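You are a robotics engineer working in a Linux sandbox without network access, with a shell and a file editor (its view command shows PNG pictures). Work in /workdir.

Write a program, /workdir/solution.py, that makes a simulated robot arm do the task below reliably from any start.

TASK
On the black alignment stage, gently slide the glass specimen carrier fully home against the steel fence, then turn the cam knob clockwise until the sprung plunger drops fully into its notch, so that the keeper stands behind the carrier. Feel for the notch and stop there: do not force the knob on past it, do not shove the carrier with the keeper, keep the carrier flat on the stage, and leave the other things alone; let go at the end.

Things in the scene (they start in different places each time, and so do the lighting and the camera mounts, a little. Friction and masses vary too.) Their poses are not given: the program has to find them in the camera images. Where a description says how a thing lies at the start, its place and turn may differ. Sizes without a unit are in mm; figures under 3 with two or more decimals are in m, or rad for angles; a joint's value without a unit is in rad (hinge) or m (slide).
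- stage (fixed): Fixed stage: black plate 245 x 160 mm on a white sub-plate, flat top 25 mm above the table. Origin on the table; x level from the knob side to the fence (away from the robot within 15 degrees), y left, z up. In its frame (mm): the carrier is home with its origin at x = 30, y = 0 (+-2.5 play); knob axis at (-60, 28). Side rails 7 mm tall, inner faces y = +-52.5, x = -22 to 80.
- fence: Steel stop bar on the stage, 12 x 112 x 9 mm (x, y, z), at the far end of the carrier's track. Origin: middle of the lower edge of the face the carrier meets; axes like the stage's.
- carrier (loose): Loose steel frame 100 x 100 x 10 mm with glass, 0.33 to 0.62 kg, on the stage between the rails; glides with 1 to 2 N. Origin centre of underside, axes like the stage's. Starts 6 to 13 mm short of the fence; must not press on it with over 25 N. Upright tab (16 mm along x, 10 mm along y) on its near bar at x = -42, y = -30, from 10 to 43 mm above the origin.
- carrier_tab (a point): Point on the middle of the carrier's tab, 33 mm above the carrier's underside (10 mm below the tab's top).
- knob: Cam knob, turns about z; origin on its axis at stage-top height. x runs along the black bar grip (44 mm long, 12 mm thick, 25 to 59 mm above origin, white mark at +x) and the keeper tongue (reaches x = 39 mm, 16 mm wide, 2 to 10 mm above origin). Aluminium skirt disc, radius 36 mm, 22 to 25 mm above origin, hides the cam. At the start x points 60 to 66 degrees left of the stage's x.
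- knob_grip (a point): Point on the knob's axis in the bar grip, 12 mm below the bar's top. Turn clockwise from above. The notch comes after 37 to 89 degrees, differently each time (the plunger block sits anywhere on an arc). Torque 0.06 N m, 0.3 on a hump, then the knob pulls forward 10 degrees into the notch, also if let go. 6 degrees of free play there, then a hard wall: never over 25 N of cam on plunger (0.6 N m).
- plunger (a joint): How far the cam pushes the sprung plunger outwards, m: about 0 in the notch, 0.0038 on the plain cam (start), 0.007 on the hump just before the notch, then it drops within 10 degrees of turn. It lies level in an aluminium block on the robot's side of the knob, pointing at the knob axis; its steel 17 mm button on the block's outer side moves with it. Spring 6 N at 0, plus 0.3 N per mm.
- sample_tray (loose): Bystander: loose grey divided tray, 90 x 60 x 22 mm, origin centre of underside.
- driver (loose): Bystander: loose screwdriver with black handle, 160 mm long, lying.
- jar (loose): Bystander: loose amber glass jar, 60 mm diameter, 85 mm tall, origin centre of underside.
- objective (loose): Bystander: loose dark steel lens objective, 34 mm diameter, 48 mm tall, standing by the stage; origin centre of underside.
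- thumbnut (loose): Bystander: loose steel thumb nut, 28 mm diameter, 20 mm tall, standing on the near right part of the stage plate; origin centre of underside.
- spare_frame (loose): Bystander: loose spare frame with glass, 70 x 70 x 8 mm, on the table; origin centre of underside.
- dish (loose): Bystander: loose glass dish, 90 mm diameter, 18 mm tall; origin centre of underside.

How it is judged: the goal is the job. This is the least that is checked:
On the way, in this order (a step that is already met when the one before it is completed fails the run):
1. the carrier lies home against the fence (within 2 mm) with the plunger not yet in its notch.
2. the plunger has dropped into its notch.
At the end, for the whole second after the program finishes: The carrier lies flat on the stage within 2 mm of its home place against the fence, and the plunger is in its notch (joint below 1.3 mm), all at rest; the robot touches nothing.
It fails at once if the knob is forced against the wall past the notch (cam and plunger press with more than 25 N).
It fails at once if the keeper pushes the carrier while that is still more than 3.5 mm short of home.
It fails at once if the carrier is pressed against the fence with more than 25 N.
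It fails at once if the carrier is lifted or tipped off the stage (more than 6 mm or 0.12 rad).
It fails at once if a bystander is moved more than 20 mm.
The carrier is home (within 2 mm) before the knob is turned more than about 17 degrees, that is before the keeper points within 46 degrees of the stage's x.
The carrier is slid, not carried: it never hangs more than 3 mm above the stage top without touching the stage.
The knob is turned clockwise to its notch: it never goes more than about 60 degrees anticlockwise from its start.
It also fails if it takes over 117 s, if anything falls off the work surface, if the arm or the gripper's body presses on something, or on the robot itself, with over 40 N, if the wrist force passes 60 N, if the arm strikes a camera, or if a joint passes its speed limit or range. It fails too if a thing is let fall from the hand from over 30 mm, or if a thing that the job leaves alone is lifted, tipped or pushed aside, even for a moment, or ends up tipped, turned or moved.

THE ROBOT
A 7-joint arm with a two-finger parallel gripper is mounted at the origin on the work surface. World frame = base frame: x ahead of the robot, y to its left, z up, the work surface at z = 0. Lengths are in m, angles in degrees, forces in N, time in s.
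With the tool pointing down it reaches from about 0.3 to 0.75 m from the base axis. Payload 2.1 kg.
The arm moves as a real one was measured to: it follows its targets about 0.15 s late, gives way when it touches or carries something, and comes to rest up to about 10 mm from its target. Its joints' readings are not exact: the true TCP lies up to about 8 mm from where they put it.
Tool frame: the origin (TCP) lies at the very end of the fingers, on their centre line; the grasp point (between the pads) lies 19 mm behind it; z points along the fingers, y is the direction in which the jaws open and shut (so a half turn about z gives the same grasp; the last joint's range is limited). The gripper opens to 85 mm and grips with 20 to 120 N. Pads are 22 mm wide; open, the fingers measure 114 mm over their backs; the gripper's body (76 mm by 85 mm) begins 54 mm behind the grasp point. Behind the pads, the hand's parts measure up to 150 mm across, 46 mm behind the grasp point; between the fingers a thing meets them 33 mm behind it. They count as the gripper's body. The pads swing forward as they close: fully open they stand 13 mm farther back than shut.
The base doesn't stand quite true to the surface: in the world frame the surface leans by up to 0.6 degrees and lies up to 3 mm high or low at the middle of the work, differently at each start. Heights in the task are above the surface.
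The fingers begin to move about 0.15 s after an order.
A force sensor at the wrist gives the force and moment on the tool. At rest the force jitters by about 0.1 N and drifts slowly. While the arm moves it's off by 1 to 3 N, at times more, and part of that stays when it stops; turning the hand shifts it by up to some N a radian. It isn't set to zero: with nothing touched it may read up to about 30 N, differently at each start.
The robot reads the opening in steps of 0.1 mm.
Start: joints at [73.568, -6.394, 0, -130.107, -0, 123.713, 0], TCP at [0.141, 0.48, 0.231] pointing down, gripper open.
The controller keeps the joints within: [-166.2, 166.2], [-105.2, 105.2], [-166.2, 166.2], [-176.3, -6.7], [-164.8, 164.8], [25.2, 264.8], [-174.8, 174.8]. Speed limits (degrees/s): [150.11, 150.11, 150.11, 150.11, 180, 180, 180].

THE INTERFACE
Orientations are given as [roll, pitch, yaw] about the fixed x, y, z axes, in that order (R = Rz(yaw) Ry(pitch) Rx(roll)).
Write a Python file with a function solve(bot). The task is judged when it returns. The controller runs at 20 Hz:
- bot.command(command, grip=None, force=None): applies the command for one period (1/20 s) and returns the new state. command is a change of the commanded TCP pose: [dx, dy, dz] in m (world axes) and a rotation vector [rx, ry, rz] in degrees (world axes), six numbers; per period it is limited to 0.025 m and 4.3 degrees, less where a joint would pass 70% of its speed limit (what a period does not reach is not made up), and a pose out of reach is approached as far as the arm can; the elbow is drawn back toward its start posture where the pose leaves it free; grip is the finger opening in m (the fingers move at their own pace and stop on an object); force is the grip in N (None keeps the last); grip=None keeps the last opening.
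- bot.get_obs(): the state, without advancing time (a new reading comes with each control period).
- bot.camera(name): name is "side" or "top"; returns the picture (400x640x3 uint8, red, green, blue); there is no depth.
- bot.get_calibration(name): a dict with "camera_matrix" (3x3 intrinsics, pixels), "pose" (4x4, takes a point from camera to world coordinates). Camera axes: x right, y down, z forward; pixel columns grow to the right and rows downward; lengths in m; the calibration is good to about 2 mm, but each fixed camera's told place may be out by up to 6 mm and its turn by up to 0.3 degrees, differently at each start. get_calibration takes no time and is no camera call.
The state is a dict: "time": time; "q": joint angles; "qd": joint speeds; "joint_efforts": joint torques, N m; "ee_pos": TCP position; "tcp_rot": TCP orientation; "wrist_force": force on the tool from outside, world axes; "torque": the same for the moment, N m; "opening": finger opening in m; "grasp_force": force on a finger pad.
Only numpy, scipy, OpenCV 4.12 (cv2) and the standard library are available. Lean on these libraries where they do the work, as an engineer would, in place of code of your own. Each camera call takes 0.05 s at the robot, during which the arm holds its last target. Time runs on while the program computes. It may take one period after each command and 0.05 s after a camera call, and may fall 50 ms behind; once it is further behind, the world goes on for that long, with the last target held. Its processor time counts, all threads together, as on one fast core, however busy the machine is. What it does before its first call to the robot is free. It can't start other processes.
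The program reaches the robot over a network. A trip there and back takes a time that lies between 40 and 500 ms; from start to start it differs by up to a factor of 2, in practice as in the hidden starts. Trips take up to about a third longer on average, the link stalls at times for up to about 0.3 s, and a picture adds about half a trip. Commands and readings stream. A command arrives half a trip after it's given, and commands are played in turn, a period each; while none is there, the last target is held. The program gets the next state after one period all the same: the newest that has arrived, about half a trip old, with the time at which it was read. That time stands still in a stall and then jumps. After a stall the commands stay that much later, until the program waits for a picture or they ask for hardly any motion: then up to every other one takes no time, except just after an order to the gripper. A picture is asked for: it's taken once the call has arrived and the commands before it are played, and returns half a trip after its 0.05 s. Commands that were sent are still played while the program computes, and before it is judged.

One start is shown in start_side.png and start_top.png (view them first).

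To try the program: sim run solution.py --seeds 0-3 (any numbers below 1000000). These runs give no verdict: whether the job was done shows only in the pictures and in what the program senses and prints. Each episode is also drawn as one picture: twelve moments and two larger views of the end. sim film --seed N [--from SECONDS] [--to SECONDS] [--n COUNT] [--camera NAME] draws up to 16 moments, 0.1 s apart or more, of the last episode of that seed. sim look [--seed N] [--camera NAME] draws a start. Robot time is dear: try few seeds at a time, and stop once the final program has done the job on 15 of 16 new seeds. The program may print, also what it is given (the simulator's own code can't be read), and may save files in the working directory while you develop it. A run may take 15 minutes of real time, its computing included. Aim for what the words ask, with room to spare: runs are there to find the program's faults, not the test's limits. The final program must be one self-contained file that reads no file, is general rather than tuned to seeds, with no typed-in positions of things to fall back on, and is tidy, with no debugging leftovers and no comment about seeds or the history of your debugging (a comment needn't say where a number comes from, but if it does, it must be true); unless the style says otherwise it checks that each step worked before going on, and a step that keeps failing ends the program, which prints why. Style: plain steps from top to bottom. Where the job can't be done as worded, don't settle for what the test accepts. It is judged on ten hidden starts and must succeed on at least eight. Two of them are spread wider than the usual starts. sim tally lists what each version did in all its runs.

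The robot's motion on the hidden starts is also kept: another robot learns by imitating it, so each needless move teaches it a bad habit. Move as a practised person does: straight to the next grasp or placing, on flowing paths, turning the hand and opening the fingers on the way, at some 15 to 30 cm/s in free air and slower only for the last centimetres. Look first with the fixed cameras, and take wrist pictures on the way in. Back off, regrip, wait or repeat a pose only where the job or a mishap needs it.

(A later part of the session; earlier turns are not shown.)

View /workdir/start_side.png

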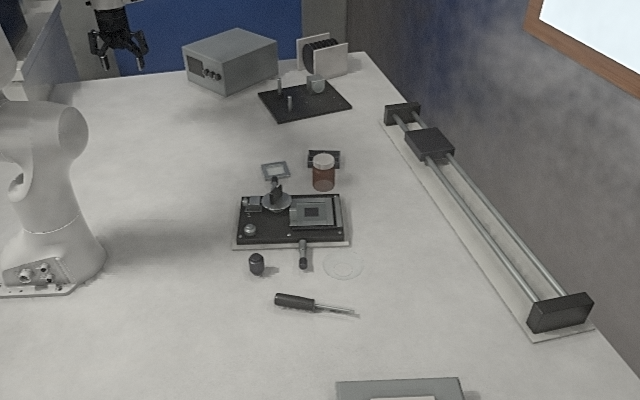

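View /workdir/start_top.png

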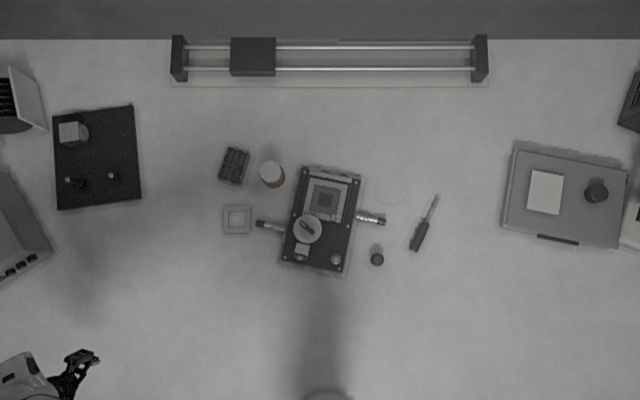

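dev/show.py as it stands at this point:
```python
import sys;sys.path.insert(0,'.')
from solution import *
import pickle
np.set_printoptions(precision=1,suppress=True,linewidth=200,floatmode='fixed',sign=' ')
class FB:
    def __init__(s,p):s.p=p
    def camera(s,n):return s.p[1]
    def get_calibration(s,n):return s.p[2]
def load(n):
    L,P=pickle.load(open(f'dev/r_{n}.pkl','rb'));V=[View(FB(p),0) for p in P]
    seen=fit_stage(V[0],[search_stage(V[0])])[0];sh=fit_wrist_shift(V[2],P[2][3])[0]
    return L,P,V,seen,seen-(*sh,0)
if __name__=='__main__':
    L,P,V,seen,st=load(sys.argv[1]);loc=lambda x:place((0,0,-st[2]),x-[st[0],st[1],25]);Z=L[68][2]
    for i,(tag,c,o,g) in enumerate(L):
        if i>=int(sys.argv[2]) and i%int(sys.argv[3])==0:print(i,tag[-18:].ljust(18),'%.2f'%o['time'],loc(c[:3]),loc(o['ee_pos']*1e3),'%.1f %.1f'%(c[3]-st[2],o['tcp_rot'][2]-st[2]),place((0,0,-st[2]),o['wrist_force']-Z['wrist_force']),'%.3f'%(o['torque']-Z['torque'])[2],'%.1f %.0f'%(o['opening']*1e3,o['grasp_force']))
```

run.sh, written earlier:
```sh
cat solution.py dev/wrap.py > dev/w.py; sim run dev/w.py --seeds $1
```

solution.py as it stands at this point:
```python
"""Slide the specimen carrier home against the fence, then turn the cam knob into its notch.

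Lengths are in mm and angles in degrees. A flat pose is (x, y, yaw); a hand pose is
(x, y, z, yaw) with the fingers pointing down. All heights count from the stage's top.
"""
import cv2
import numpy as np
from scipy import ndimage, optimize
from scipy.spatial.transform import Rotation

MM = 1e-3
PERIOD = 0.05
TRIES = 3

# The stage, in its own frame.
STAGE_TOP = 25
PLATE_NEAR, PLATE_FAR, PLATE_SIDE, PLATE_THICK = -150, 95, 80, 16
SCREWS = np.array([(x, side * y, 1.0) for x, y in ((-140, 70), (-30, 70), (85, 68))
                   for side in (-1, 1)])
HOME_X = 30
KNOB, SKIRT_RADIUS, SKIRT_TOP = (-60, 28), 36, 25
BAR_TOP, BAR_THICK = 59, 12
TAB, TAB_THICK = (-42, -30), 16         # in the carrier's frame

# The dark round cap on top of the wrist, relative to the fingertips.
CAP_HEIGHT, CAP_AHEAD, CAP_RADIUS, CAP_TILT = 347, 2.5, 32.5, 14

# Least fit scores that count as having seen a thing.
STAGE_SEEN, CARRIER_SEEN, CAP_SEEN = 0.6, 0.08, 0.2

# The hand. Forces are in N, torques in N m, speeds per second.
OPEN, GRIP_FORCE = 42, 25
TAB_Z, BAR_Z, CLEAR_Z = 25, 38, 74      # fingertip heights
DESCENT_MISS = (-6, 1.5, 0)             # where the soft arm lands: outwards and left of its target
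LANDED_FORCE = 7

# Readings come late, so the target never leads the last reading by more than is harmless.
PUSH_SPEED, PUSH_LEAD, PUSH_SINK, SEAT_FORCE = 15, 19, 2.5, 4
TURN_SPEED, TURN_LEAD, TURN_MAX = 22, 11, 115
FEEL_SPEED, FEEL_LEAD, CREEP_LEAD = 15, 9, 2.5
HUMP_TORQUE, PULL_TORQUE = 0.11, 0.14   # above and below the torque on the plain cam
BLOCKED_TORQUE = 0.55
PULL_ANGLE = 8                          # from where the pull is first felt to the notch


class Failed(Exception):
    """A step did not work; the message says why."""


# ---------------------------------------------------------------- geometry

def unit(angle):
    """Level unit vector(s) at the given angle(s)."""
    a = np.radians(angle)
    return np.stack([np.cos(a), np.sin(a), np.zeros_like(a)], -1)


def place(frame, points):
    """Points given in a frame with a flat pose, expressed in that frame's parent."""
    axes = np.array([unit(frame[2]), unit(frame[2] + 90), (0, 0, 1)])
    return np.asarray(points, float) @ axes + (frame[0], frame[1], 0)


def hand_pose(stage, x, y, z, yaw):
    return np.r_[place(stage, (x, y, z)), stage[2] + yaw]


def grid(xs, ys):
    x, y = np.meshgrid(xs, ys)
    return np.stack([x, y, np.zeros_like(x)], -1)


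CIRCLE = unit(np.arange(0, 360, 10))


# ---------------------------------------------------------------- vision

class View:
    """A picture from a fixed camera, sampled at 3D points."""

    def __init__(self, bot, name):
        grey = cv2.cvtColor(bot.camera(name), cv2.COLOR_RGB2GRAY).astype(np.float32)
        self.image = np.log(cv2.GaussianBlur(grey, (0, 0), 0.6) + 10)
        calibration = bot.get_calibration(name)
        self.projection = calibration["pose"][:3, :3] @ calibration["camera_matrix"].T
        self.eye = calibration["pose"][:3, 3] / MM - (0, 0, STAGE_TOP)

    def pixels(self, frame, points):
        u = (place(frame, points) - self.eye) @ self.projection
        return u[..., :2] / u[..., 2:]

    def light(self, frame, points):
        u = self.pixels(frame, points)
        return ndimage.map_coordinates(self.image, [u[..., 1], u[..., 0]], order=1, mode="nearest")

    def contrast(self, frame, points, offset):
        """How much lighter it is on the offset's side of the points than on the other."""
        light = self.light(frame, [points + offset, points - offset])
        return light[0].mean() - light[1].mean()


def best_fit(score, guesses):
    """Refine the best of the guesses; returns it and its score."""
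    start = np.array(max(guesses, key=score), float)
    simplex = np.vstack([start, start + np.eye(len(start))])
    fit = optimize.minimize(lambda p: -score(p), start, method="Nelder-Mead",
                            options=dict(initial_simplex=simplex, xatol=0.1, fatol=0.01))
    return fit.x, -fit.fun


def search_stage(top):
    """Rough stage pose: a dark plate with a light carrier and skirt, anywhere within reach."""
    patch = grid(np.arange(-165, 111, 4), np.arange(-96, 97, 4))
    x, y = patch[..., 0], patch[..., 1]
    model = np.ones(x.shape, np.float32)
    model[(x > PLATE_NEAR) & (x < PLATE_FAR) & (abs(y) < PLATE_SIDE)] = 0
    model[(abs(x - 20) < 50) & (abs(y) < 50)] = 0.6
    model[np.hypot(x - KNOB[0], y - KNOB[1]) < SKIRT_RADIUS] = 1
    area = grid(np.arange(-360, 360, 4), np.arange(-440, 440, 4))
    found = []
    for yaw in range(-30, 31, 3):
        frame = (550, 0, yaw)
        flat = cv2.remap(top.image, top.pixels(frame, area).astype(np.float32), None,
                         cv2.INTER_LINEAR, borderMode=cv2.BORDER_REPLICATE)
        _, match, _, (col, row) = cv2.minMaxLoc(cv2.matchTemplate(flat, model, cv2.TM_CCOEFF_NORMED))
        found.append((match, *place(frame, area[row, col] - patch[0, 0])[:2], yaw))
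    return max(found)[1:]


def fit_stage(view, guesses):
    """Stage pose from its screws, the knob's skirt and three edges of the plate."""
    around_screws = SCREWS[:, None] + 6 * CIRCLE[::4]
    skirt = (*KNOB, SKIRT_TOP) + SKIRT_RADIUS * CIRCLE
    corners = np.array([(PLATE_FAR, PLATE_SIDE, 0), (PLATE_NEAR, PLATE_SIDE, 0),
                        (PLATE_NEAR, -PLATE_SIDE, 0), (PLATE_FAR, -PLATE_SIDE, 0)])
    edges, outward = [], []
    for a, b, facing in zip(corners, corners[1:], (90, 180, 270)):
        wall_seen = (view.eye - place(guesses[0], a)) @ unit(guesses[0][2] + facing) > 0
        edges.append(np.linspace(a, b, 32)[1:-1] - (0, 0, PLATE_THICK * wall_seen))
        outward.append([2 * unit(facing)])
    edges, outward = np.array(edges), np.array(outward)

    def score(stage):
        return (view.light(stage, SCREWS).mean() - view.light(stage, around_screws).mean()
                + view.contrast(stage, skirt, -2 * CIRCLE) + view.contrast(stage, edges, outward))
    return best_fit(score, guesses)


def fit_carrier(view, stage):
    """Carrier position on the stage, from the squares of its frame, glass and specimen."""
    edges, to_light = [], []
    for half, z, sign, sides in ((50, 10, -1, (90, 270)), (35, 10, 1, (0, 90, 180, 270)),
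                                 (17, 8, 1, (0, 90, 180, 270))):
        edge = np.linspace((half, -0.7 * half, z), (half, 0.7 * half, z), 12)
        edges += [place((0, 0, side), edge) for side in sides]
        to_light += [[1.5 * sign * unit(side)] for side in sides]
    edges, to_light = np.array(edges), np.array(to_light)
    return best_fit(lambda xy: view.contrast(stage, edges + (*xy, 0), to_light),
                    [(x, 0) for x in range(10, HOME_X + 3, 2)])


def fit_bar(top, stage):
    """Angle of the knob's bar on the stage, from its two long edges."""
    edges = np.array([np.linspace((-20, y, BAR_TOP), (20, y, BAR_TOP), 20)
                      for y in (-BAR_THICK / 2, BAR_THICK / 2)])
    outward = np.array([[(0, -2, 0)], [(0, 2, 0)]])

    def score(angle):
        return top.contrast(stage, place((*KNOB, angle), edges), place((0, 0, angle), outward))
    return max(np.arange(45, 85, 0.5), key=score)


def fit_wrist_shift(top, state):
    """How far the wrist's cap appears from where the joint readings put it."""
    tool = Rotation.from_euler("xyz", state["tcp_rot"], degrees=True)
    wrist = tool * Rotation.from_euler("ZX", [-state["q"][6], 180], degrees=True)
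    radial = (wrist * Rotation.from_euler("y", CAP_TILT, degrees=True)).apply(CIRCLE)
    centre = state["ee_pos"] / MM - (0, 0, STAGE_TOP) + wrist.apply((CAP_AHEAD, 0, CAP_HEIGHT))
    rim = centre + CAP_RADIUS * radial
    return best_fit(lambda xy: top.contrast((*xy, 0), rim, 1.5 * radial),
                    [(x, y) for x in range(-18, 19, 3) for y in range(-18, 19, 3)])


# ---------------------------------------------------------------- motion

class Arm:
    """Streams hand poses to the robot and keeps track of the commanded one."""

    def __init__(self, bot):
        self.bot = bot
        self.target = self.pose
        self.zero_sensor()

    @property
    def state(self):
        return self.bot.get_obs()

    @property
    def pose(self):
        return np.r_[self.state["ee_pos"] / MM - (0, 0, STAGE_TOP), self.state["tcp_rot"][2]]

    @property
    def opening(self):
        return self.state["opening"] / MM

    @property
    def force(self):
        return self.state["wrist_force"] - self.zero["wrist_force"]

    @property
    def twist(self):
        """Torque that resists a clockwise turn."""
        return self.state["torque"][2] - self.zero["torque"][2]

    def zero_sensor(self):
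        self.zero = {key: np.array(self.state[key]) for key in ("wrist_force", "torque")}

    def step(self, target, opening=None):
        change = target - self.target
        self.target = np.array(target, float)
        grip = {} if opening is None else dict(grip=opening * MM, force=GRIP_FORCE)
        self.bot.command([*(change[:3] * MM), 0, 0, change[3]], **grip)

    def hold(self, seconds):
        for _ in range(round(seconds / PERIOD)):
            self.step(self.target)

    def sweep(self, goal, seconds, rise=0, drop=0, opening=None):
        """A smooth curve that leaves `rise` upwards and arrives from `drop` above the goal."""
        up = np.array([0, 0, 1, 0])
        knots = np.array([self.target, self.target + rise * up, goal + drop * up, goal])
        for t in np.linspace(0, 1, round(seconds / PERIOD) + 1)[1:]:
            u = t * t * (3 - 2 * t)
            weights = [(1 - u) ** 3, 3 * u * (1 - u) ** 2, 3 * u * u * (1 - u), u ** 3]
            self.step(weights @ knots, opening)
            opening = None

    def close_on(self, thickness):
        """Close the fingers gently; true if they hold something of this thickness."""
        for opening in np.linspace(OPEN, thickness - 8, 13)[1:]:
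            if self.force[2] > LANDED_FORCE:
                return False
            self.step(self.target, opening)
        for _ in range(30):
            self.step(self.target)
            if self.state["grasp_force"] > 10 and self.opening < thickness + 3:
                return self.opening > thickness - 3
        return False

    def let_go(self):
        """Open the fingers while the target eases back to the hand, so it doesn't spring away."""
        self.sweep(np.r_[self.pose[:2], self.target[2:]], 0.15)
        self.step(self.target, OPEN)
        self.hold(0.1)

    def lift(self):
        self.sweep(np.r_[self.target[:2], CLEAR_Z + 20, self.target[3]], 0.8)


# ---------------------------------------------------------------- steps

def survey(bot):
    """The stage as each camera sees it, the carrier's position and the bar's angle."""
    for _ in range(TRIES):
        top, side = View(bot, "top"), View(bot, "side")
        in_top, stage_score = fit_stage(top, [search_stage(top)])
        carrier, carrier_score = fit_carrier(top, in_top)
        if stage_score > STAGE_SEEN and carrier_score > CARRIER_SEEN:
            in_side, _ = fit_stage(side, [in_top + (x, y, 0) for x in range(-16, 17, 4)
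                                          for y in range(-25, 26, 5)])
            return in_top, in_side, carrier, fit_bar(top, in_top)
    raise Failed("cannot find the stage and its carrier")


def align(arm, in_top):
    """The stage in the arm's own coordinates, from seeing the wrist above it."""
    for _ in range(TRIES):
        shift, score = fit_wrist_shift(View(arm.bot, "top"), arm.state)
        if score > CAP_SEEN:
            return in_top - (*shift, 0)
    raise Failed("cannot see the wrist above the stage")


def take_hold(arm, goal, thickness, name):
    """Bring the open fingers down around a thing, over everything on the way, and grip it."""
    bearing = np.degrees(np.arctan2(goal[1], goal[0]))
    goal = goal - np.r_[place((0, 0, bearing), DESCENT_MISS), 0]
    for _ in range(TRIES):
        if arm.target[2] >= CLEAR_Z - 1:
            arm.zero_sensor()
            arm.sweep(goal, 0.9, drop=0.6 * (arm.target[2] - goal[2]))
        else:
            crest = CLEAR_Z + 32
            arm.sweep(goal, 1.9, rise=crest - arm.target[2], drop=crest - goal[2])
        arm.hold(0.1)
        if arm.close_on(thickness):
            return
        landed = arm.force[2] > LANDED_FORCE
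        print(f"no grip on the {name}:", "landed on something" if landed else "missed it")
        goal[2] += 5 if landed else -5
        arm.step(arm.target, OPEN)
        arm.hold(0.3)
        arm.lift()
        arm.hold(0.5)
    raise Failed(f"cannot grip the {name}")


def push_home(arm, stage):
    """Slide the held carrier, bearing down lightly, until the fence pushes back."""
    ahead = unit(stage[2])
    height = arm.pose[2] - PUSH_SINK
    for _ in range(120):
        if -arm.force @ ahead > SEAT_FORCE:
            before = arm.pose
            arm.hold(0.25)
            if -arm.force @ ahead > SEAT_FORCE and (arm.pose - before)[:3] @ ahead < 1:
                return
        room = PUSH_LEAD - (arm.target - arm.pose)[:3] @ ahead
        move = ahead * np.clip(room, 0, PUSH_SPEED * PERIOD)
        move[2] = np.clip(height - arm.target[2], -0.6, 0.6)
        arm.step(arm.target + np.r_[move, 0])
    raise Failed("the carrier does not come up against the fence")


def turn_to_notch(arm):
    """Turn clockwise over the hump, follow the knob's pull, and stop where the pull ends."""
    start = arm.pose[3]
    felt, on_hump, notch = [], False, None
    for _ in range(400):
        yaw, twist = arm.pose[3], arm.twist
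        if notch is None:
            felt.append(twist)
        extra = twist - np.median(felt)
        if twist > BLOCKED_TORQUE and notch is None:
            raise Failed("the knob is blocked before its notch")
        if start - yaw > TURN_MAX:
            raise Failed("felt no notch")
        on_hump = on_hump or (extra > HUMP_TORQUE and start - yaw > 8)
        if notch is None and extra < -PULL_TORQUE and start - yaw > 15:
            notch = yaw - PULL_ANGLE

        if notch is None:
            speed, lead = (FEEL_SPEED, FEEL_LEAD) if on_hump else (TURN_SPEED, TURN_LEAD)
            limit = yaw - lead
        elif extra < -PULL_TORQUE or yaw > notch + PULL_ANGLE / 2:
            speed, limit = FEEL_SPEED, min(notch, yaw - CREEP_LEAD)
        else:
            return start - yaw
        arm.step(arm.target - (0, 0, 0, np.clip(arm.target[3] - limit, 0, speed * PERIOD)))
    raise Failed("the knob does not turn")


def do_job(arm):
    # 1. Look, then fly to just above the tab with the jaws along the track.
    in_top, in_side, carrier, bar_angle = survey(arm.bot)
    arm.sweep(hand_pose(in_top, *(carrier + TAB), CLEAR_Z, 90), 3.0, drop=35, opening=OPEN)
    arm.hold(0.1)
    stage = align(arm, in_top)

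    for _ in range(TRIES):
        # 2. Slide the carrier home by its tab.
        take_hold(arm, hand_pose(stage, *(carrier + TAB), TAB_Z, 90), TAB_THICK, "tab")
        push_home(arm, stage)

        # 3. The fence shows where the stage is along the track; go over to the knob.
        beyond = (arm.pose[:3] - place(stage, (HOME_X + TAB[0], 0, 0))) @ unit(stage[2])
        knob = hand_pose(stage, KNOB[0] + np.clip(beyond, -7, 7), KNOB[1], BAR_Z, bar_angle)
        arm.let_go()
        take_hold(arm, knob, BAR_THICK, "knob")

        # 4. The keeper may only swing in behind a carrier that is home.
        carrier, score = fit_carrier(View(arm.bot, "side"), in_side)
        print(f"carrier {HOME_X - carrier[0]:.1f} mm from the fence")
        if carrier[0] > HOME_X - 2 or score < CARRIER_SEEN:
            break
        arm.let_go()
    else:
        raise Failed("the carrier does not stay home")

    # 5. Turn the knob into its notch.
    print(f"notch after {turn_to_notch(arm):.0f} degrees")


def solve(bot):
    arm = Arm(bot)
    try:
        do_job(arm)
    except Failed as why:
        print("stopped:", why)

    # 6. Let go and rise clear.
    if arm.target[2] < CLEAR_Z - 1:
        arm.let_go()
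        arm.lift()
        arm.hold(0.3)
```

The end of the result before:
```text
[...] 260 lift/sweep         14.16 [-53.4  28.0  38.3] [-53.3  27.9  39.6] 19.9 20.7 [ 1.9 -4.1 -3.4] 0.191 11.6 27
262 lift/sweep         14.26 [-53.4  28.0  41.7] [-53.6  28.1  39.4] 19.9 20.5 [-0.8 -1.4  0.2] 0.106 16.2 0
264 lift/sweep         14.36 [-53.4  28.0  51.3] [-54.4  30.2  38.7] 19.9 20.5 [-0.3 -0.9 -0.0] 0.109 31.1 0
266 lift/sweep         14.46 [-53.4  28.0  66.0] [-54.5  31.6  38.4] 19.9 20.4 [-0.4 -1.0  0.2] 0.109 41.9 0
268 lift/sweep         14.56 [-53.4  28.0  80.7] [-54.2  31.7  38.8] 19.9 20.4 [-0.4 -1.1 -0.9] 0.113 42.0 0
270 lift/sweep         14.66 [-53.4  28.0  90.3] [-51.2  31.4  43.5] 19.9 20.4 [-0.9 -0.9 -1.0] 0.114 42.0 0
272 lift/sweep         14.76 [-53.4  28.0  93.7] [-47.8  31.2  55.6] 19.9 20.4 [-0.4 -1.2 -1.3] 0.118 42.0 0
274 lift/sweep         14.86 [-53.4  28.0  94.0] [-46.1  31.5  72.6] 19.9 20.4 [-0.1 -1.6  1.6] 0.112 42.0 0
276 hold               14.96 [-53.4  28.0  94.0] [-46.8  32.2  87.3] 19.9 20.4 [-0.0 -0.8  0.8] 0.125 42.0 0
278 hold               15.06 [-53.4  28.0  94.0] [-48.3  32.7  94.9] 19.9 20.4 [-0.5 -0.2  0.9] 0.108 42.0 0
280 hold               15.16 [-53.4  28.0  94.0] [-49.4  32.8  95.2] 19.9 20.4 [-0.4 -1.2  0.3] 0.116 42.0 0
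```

```bash
cd /workdir; python3 dev/show.py 9069 56 2 | head -12 | cut -c1-95; python3 - <<'E'
s=open('solution.py').read()
def rep(a,b):
    global s
    assert s.count(a)==1,a
    s=s.replace(a,b)
def between(a,b,new):
    global s
    i=s.index(a);j=s.index(b,i) if b else len(s)
    s=s[:i]+new+s[j:]
between('# The hand. Forces','class Failed','''# The hand. Forces are in N, torques in N m, speeds and accelerations per second.
OPEN, GRIP_FORCE = 42, 25
TAB_Z, BAR_Z, CLEAR_Z = 25, 38, 74      # fingertip heights
FLY_SPEED, HOP_SPEED, SPEED_UP, SLOW_DOWN = 280, 150, 600, 300
DESCENT_SHORTFALL = 6                   # the soft arm lands this much short of its target's reach
LANDED_FORCE = 7

# Readings come late, so the target never leads the last reading by more than is harmless.
PUSH_SPEED, PUSH_LEAD, PUSH_SINK, SEAT_FORCE = 15, 19, 2.5, 4.5
TURN_SPEED, TURN_LEAD, TURN_MAX = 22, 11, 115
FEEL_SPEED, FEEL_LEAD, CREEP_LEAD = 16, 9, 2
HUMP_TORQUE, PULL_TORQUE, BLOCKED_TORQUE = 0.11, 0.14, 0.42     # relative to the plain cam's
PULL_ANGLE = 11                         # from the last reading before the pull to the notch


''')
rep('''        self.target = self.pose
''','''        self.target = self.pose
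        self.side_miss = 0
''')
rep('''    def zero_sensor(self):
        self.zero = {key: np.array(self.state[key]) for key in ("wrist_force", "torque")}
''','''    def aim(self, goal):
        """The target that makes a descent end at the goal."""
        bearing = np.degrees(np.arctan2(goal[1], goal[0]))
        return goal + np.r_[place((0, 0, bearing), (DESCENT_SHORTFALL, -self.side_miss, 0)), 0]

    def note_side_miss(self):
        """Remember how far to the left of its target the free hand rests."""
        left = unit(np.degrees(np.arctan2(self.target[1], self.target[0])) + 90)
        self.side_miss = (self.pose - self.target)[:3] @ left
''')
rep("        self.zero_sensor()\n\n    @property\n    def state","        self.free_force = self.state[\"wrist_force\"]\n\n    @property\n    def state")
rep('self.zero["wrist_force"]','self.free_force')
rep('''        """Torque that resists a clockwise turn."""
        return self.state["torque"][2] - self.zero["torque"][2]''','''        """Torque that resists a clockwise turn, plus the sensor's offset."""
        return self.state["torque"][2]''')
between('    def sweep','# ---------------------------------------------------------------- steps','''    def sweep(self, goal, speed, rise=0, drop=0, opening=None):
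        """A smooth curve that leaves `rise` upwards and arrives from `drop` above the goal."""
        up = np.array([0, 0, 1, 0])
        knots = np.array([self.target, self.target + rise * up, goal + drop * up, goal])
        path = BPoly(knots[:, None], [0, 1])(np.linspace(0, 1, 200))
        along = np.r_[0, np.cumsum(np.linalg.norm(np.diff(path, axis=0), axis=1))]
        done, now = 0, 0
        while done < along[-1]:
            now = min(speed, now + SPEED_UP * PERIOD, np.sqrt(2 * SLOW_DOWN * (along[-1] - done)))
            done += now * PERIOD
            self.step(np.array([np.interp(done, along, axis) for axis in path.T]), opening)
            opening = None

    def close_on(self, thickness):
        """Close the fingers gently on a thing; returns what went wrong, or None."""
        free_force = self.free_force
        ramp = np.linspace(OPEN, thickness - 8, 13)[1:]
        for opening in [*ramp, *[None] * 30]:
            if self.opening > OPEN - 5:
                if self.force[2] > LANDED_FORCE:
                    return "landed on something"
                free_force = self.state["wrist_force"]
            elif self.opening < thickness - 3:
                return "closed on nothing"
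            elif self.opening < thickness + 3 and self.state["grasp_force"] > 10:
                self.free_force = free_force
                self.step(self.target, ramp[-1])
                return None
            self.step(self.target, opening)
        return "closed on something else"

    def let_go(self, ease=(0, 0, 0)):
        """Open the fingers, easing the target meanwhile so that the hand doesn't spring away."""
        for _ in range(3):
            self.step(self.target + np.r_[ease, 0] / 3, OPEN)
        self.hold(0.15)

    def lift(self):
        self.sweep(np.r_[self.target[:2], CLEAR_Z + 20, self.target[3]], HOP_SPEED)


''')
rep('from scipy.spatial','from scipy.interpolate import BPoly\nfrom scipy.spatial')
between('def take_hold','def push_home','''def take_hold(arm, goal, thickness, name):
    """Bring the open fingers down around a thing, over everything on the way, and grip it."""
    goal = arm.aim(goal)
    for _ in range(TRIES):
        if arm.target[2] > BAR_TOP:
            arm.free_force = arm.state["wrist_force"]
            arm.sweep(goal, HOP_SPEED, drop=0.9 * (arm.target[2] - goal[2]))
        else:
            crest = CLEAR_Z + 36
            arm.sweep(goal, HOP_SPEED, rise=crest - arm.target[2], drop=crest - goal[2])
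        arm.hold(0.2)
        trouble = arm.close_on(thickness)
        if trouble is None:
            return
        print(f"no grip on the {name}: the fingers {trouble}")
        goal[2] += -6 if trouble == "closed on nothing" else 6
        arm.let_go()
        arm.lift()
        arm.hold(0.6)
    raise Failed(f"cannot grip the {name}")


''')
between('def turn_to_notch',None,'''def turn_to_notch(arm):
    """Turn clockwise over the hump, follow the knob's pull, and stop where the pull ends."""
    start = last_yaw = arm.pose[3]
    felt, on_hump, notch = [arm.twist], False, None
    for _ in range(300):
        yaw = arm.pose[3]
        extra = arm.twist - np.median(felt[-40:])
        pulling = extra < -PULL_TORQUE and start - yaw > 15
        if notch is None and pulling:
            notch = last_yaw - PULL_ANGLE

        if notch is None:
            if extra > BLOCKED_TORQUE:
                raise Failed("the knob is blocked before its notch")
            if start - yaw > TURN_MAX:
                raise Failed("felt no notch")
            if yaw < last_yaw - 0.2:
                felt.append(arm.twist)
                last_yaw = yaw
            on_hump = on_hump or (extra > HUMP_TORQUE and start - yaw > 8)
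            speed, lead = (FEEL_SPEED, FEEL_LEAD) if on_hump else (TURN_SPEED, TURN_LEAD)
            limit = yaw - lead
        elif pulling or yaw > notch + PULL_ANGLE / 2:
            speed, limit = FEEL_SPEED, np.clip(yaw - CREEP_LEAD, notch - 3, notch)
        else:
            return start - yaw
        arm.step(arm.target - (0, 0, 0, np.clip(arm.target[3] - limit, 0, speed * PERIOD)))
    raise Failed("the knob does not settle in its notch")


def do_job(arm):
    # 1. Look, fly to just above the tab with the jaws along the track, and sight the wrist.
    in_top, in_side, carrier, bar_angle = survey(arm.bot)
    above_tab = hand_pose(in_top, *(carrier + TAB), CLEAR_Z, 90)
    arm.sweep(arm.aim(above_tab), FLY_SPEED, drop=35, opening=OPEN)
    arm.hold(0.25)
    stage = align(arm, in_top)
    arm.note_side_miss()
    ahead = unit(stage[2])

    for _ in range(TRIES):
        # 2. Slide the carrier home by its tab, and let go while still pressing it there.
        take_hold(arm, hand_pose(stage, *(carrier + TAB), TAB_Z, 90), TAB_THICK, "tab")
        push_home(arm, ahead)
        at_fence = arm.pose[:3]
        lead = (arm.target[:3] - at_fence) @ ahead
        arm.let_go(ease=-0.8 * lead * ahead + (0, 0, PUSH_SINK))

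        # 3. Grip the knob; the fence has shown where the stage lies along the track.
        beyond = (at_fence - place(stage, (HOME_X + TAB[0], 0, 0))) @ ahead
        knob = hand_pose(stage, KNOB[0] + np.clip(beyond, -7, 7), KNOB[1], BAR_Z, bar_angle)
        take_hold(arm, knob, BAR_THICK, "knob")

        # 4. The keeper may only swing in behind a carrier that is home.
        seen, score = fit_carrier(View(arm.bot, "side"), in_side)
        if score < CARRIER_SEEN:
            print("carrier home by touch; the camera cannot make it out")
            break
        print(f"carrier seen {HOME_X - seen[0]:.1f} mm from the fence")
        if seen[0] > HOME_X - 2:
            break
        carrier = np.array([seen[0], carrier[1]])
        arm.let_go()
    else:
        raise Failed("the carrier does not stay home")

    # 5. Turn the knob into its notch.
    print(f"notch after {turn_to_notch(arm):.0f} degrees")


def solve(bot):
    arm = Arm(bot)
    try:
        do_job(arm)
    except Failed as why:
        print("stopped:", why)

    # 6. Let go and rise clear.
    if arm.target[2] < BAR_TOP:
        arm.let_go()
        arm.lift()
        arm.hold(0.3)
''')
rep('def push_home(arm, stage):','def push_home(arm, ahead):')
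rep('    ahead = unit(stage[2])\n    height','    height')
open('solution.py','w').write(s)
E
cat > dev/sum.py <<'E'
import sys,re;sys.path.insert(0,'dev')
from show import *
names=re.findall(r'log (\d+)',open('dev/out').read());tiles=[]
for n in names:
    L,P,V,seen,st=load(n);loc=lambda x:place((0,0,-st[2]),x-[st[0],st[1],25]);rot=lambda f:place((0,0,-st[2]),f)
    side,ss=fit_stage(V[1],[seen+(x,y,0) for x in range(-16,17,4) for y in range(-25,26,5)])
    c,cs=fit_carrier(V[0],seen);sh,hs=fit_wrist_shift(V[2],P[2][3]);c0,c0s=fit_carrier(V[1],side)
    print(n,'stage',seen,'shift',sh,'scores %.2f %.2f cap %.2f car %.2f'%(fit_stage(V[0],[seen])[1],ss,hs,cs),'carrier',c,c0,[(fit_carrier(v,side)[0],round(float(fit_carrier(v,side)[1]),2)) for v in V[3:]])
    tags=[l[0] for l in L];pos=np.array([loc(l[2]['ee_pos']*1e3) for l in L]);op=np.array([l[2]['opening']*1e3 for l in L]);F=np.array([rot(l[2]['wrist_force']) for l in L])
    cl=[i for i in range(1,len(L)) if 'close_on' in tags[i] and op[i]<38<=op[i-1]]
    pu=[i for i,t in enumerate(tags) if 'push' in t];F-=F[cl[0]]
    print('   land tab',pos[cl[0]]-[*(c+TAB),TAB_Z],'fence',pos[pu[-1]],F[pu[-1]],'minFz %.1f'%F[pu,2].min(),'land knob',pos[cl[-1]]-[*KNOB,BAR_Z])
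    hop=[i for i in range(pu[-1],cl[-1]) if op[i]>36]
    low=[i for i in hop if pos[i,2]<48 and pos[i,1]<0]
    cross=[i for i in hop if -5<pos[i,1]<21]
    print('   hop maxF',np.abs(F[hop]).max(0),'low dx',(pos[low]-pos[pu[-1]])[:,:2].min(0),(pos[low]-pos[pu[-1]])[:,:2].max(0),'cross z %.0f'%pos[cross,2].min())
    tu=[i for i,t in enumerate(tags) if 'turn' in t];yaw=np.array([l[2]['tcp_rot'][2]-st[2] for l in L]);tz=np.array([l[2]['torque'][2] for l in L]);tz-=np.median(tz[tu[8:20]])
    end=[i for i in range(tu[-1],len(L)) if op[i]<13][-1];r=np.arange(tu[0],end+1);im=r[np.argmin(tz[r])];ip=r[np.argmax(tz[r[:im-r[0]]])]
    print('   turn peak %.2f@%.1f pull %.2f@%.1f final yaw %.1f tz %.2f maxafter %.2f'%(tz[ip],yaw[ip],tz[im],yaw[im],yaw[end],tz[end],tz[im:end+1].max()),'pos',pos[end],'maxF',np.abs(F[r]).max(0),'lift F',np.abs(F[end+4:]-F[-1]).max(0))
    g=np.full((220,500,3),255,'u1');cv2.line(g,(0,110),(500,110),(200,200,200))
    cv2.polylines(g,[np.c_[(70-yaw[r])*4.6,110-tz[r]*230].astype('i4')],False,(200,0,0),1,cv2.LINE_AA);cv2.putText(g,n,(5,15),0,.5,(0,0,0))
    ims=[]
    for k in (1,-1):
        u=V[k].pixels(side,np.array([-25,0,15.])).astype(int);ims.append(cv2.convertScaleAbs(cv2.resize(P[k][1][u[1]-34:u[1]+30,u[0]-62:u[0]+62,::-1],(426,220),interpolation=cv2.INTER_CUBIC),alpha=1.3))
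    tiles.append(cv2.hconcat([g]+ims))
cv2.imwrite('dev/z.png',cv2.vconcat(tiles))
E
sh dev/run.sh 8,10,11,12 | tee dev/out; python3 dev/sum.py
```

View /workdir/dev/z.png

```text
56 sweep              3.38 [-20.3 -29.4  74.8] [-34.1 -19.0  84.4] 90.0 88.8 [ 0.3 -0.6  0.1] 0
58 sweep              3.48 [-20.3 -29.5  74.1] [-31.2 -23.2  80.4] 90.0 89.2 [-0.4 -0.5 -0.7] 0
60 hold               3.58 [-20.3 -29.5  74.0] [-29.7 -25.0  78.1] 90.0 89.4 [ 0.5 -0.2 -0.3] 0
62 take_hold/sweep    3.98 [-20.3 -29.5  74.0] [-27.8 -23.2  75.0] 90.0 89.4 [ 0.0 -0.3 -0.0] -
64 take_hold/sweep    4.08 [-20.3 -29.6  73.7] [-27.6 -23.3  74.9] 90.0 89.4 [ 0.1 -0.1 -0.0] 0
66 take_hold/sweep    4.18 [-20.2 -29.9  72.0] [-27.4 -23.2  74.9] 90.0 89.4 [ 0.0 -0.0  0.0] -
68 take_hold/sweep    4.28 [-20.1 -30.5  67.7] [-27.2 -22.7  74.8] 90.0 89.4 [ 0.0  0.0  0.0] 0
70 take_hold/sweep    4.38 [-19.9 -31.4  60.5] [-27.1 -22.1  74.1] 90.0 89.4 [ 0.1  0.1  0.2] -
72 take_hold/sweep    4.47 [-19.7 -32.2  50.9] [-27.0 -21.9  73.4] 90.0 89.3 [ 0.1  0.2  0.1] -
74 take_hold/sweep    4.58 [-19.6 -32.9  40.5] [-26.9 -22.1  71.5] 90.0 89.3 [ 0.1  0.4  0.8] -
76 take_hold/sweep    4.67 [-19.5 -33.1  31.4] [-27.0 -23.4  66.2] 90.0 89.2 [ 0.2 -0.3  0.7] 0
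78 take_hold/sweep    4.78 [-19.5 -33.2  25.8] [-27.5 -25.0  57.0] 90.0 89.2 [ 0.3 -0.9  0.5] -
seed 8: ran (17.01 s, 0.07 s of it while the program computed)
  peaks (forces smoothed over 0.04 s; joint_speed as a share of its limit): {'wrist_N': 8.4, 'joint_speed': 0.33}
  printed:
    carrier seen 0.3 mm from the fence
    notch after 68 degrees
    log 6665
seed 10: ran (29.34 s, 0.07 s of it while the program computed)
  peaks (forces smoothed over 0.04 s; joint_speed as a share of its limit): {'wrist_N': 9.07, 'joint_speed': 0.33}
  printed:
    carrier seen -0.7 mm from the fence
    stopped: the knob does not settle in its notch
    log 5648
seed 11: ran (17.9 s, 0.08 s of it while the program computed)
  peaks (forces smoothed over 0.04 s; joint_speed as a share of its limit): {'wrist_N': 12.26, 'joint_speed': 0.36}
  printed:
    carrier seen -0.1 mm from the fence
    notch after 77 degrees
    log 2697
seed 12: ran (17.55 s, 0.07 s of it while the program computed)
  peaks (forces smoothed over 0.04 s; joint_speed as a share of its limit): {'wrist_N': 10.02, 'joint_speed': 0.31}
  printed:
    carrier seen 0.1 mm from the fence
    notch after 80 degrees
    log 2136
seed 8 drawn, picture: /workdir/pics/film_19_8.png
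seed 10 drawn, picture: /workdir/pics/film_19_10.png
seed 11 drawn, picture: /workdir/pics/film_19_11.png
seed 12 drawn, picture: /workdir/pics/film_19_12.png
4 run
6665 stage [ 564.3  143.8    8.0] shift [ 0.4 -4.4] scores 1.72 0.61 cap 0.49 car 0.31 carrier [17.7 -0.0] [ 17.4   0.8] [(array([ 29.7,   2.3]), 0.16), (array([ 29.6,   2.3]), 0.16)]
   land tab [ 1.4 -0.7 -0.9] fence [ -7.9 -28.2  24.1] [-6.4 -0.2  3.3] minFz -0.6 land knob [ 5.3  0.9 -0.4]
   hop maxF [ 1.7  1.6  1.7] low dx [-0.1  0.2] [ 7.8  4.0] cross z 83
   turn peak 0.19@20.0 pull -0.41@2.4 final yaw -3.8 tz -0.05 maxafter -0.05 pos [-53.2  26.9  37.8] maxF [ 5.1  2.4  3.8] lift F [ 0.7  0.9  2.1]
5648 stage [ 626.4 -103.6  -10.3] shift [-4.1 -1.7] scores 1.26 0.73 cap 0.53 car 0.19 carrier [ 20.2   1.0] [ 20.9   0.4] [(array([ 30.7,   2.2]), 0.15), (array([ 30.9,   2.2]), 0.15)]
   land tab [ 1.1  1.2 -0.3] fence [-10.3 -27.2  23.9] [-7.3 -0.1  3.5] minFz -0.6 land knob [ 3.0  1.0 -0.2]
   hop maxF [ 1.1  1.1  2.0] low dx [-0.1 -0.8] [ 8.1  1.4] cross z 84
   turn peak 0.10@41.5 pull -0.67@24.4 final yaw 22.1 tz -0.58 maxafter -0.56 pos [-55.0  27.3  37.9] maxF [ 2.5  1.3  4.2] lift F [ 0.7  0.8  2.3]
2697 stage [562.1  45.1 -13.3] shift [-7.2 -1.1] scores 1.68 0.81 cap 0.51 car 0.27 carrier [ 23.7   0.3] [ 23.1   0.7] [(array([ 30.1,   1.4]), 0.17), (array([ 29.8,   1.4]), 0.19)]
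   land tab [ 1.5 -0.3 -0.2] fence [ -7.2 -27.8  24.7] [-8.8 -1.0  6.3] minFz -0.4 land knob [ 5.8  1.2 -0.6]
   hop maxF [ 1.3  1.1  1.6] low dx [-0.5  0.8] [ 7.1  5.3] cross z 85
   turn peak 0.18@8.4 pull -0.46@-8.7 final yaw -15.4 tz -0.05 maxafter -0.05 pos [-54.3  29.2  37.5] maxF [ 5.0  2.0  5.2] lift F [ 0.9  1.1  2.2]
2136 stage [576.2 181.7  -9.3] shift [-2.8 -0.7] scores 1.60 0.97 cap 0.53 car 0.28 carrier [ 23.1   0.0] [ 23.4   1.4] [(array([ 29.9,   1.9]), 0.21), (array([ 29.9,   2.1]), 0.21)]
   land tab [ 1.3  0.4 -0.2] fence [-10.7 -27.5  25.1] [-6.4 -0.7  3.2] minFz 0.4 land knob [ 2.0  1.6 -0.8]
   hop maxF [ 1.8  0.9  1.8] low dx [-0.7  0.8] [ 6.5  6.9] cross z 86
   turn peak -0.12@66.5 pull -0.12@66.5 final yaw -16.6 tz 0.48 maxafter 0.53 pos [-55.1  25.4  37.4] maxF [ 5.2  5.5  6.6] lift F [ 0.9  0.8  2.1]
```

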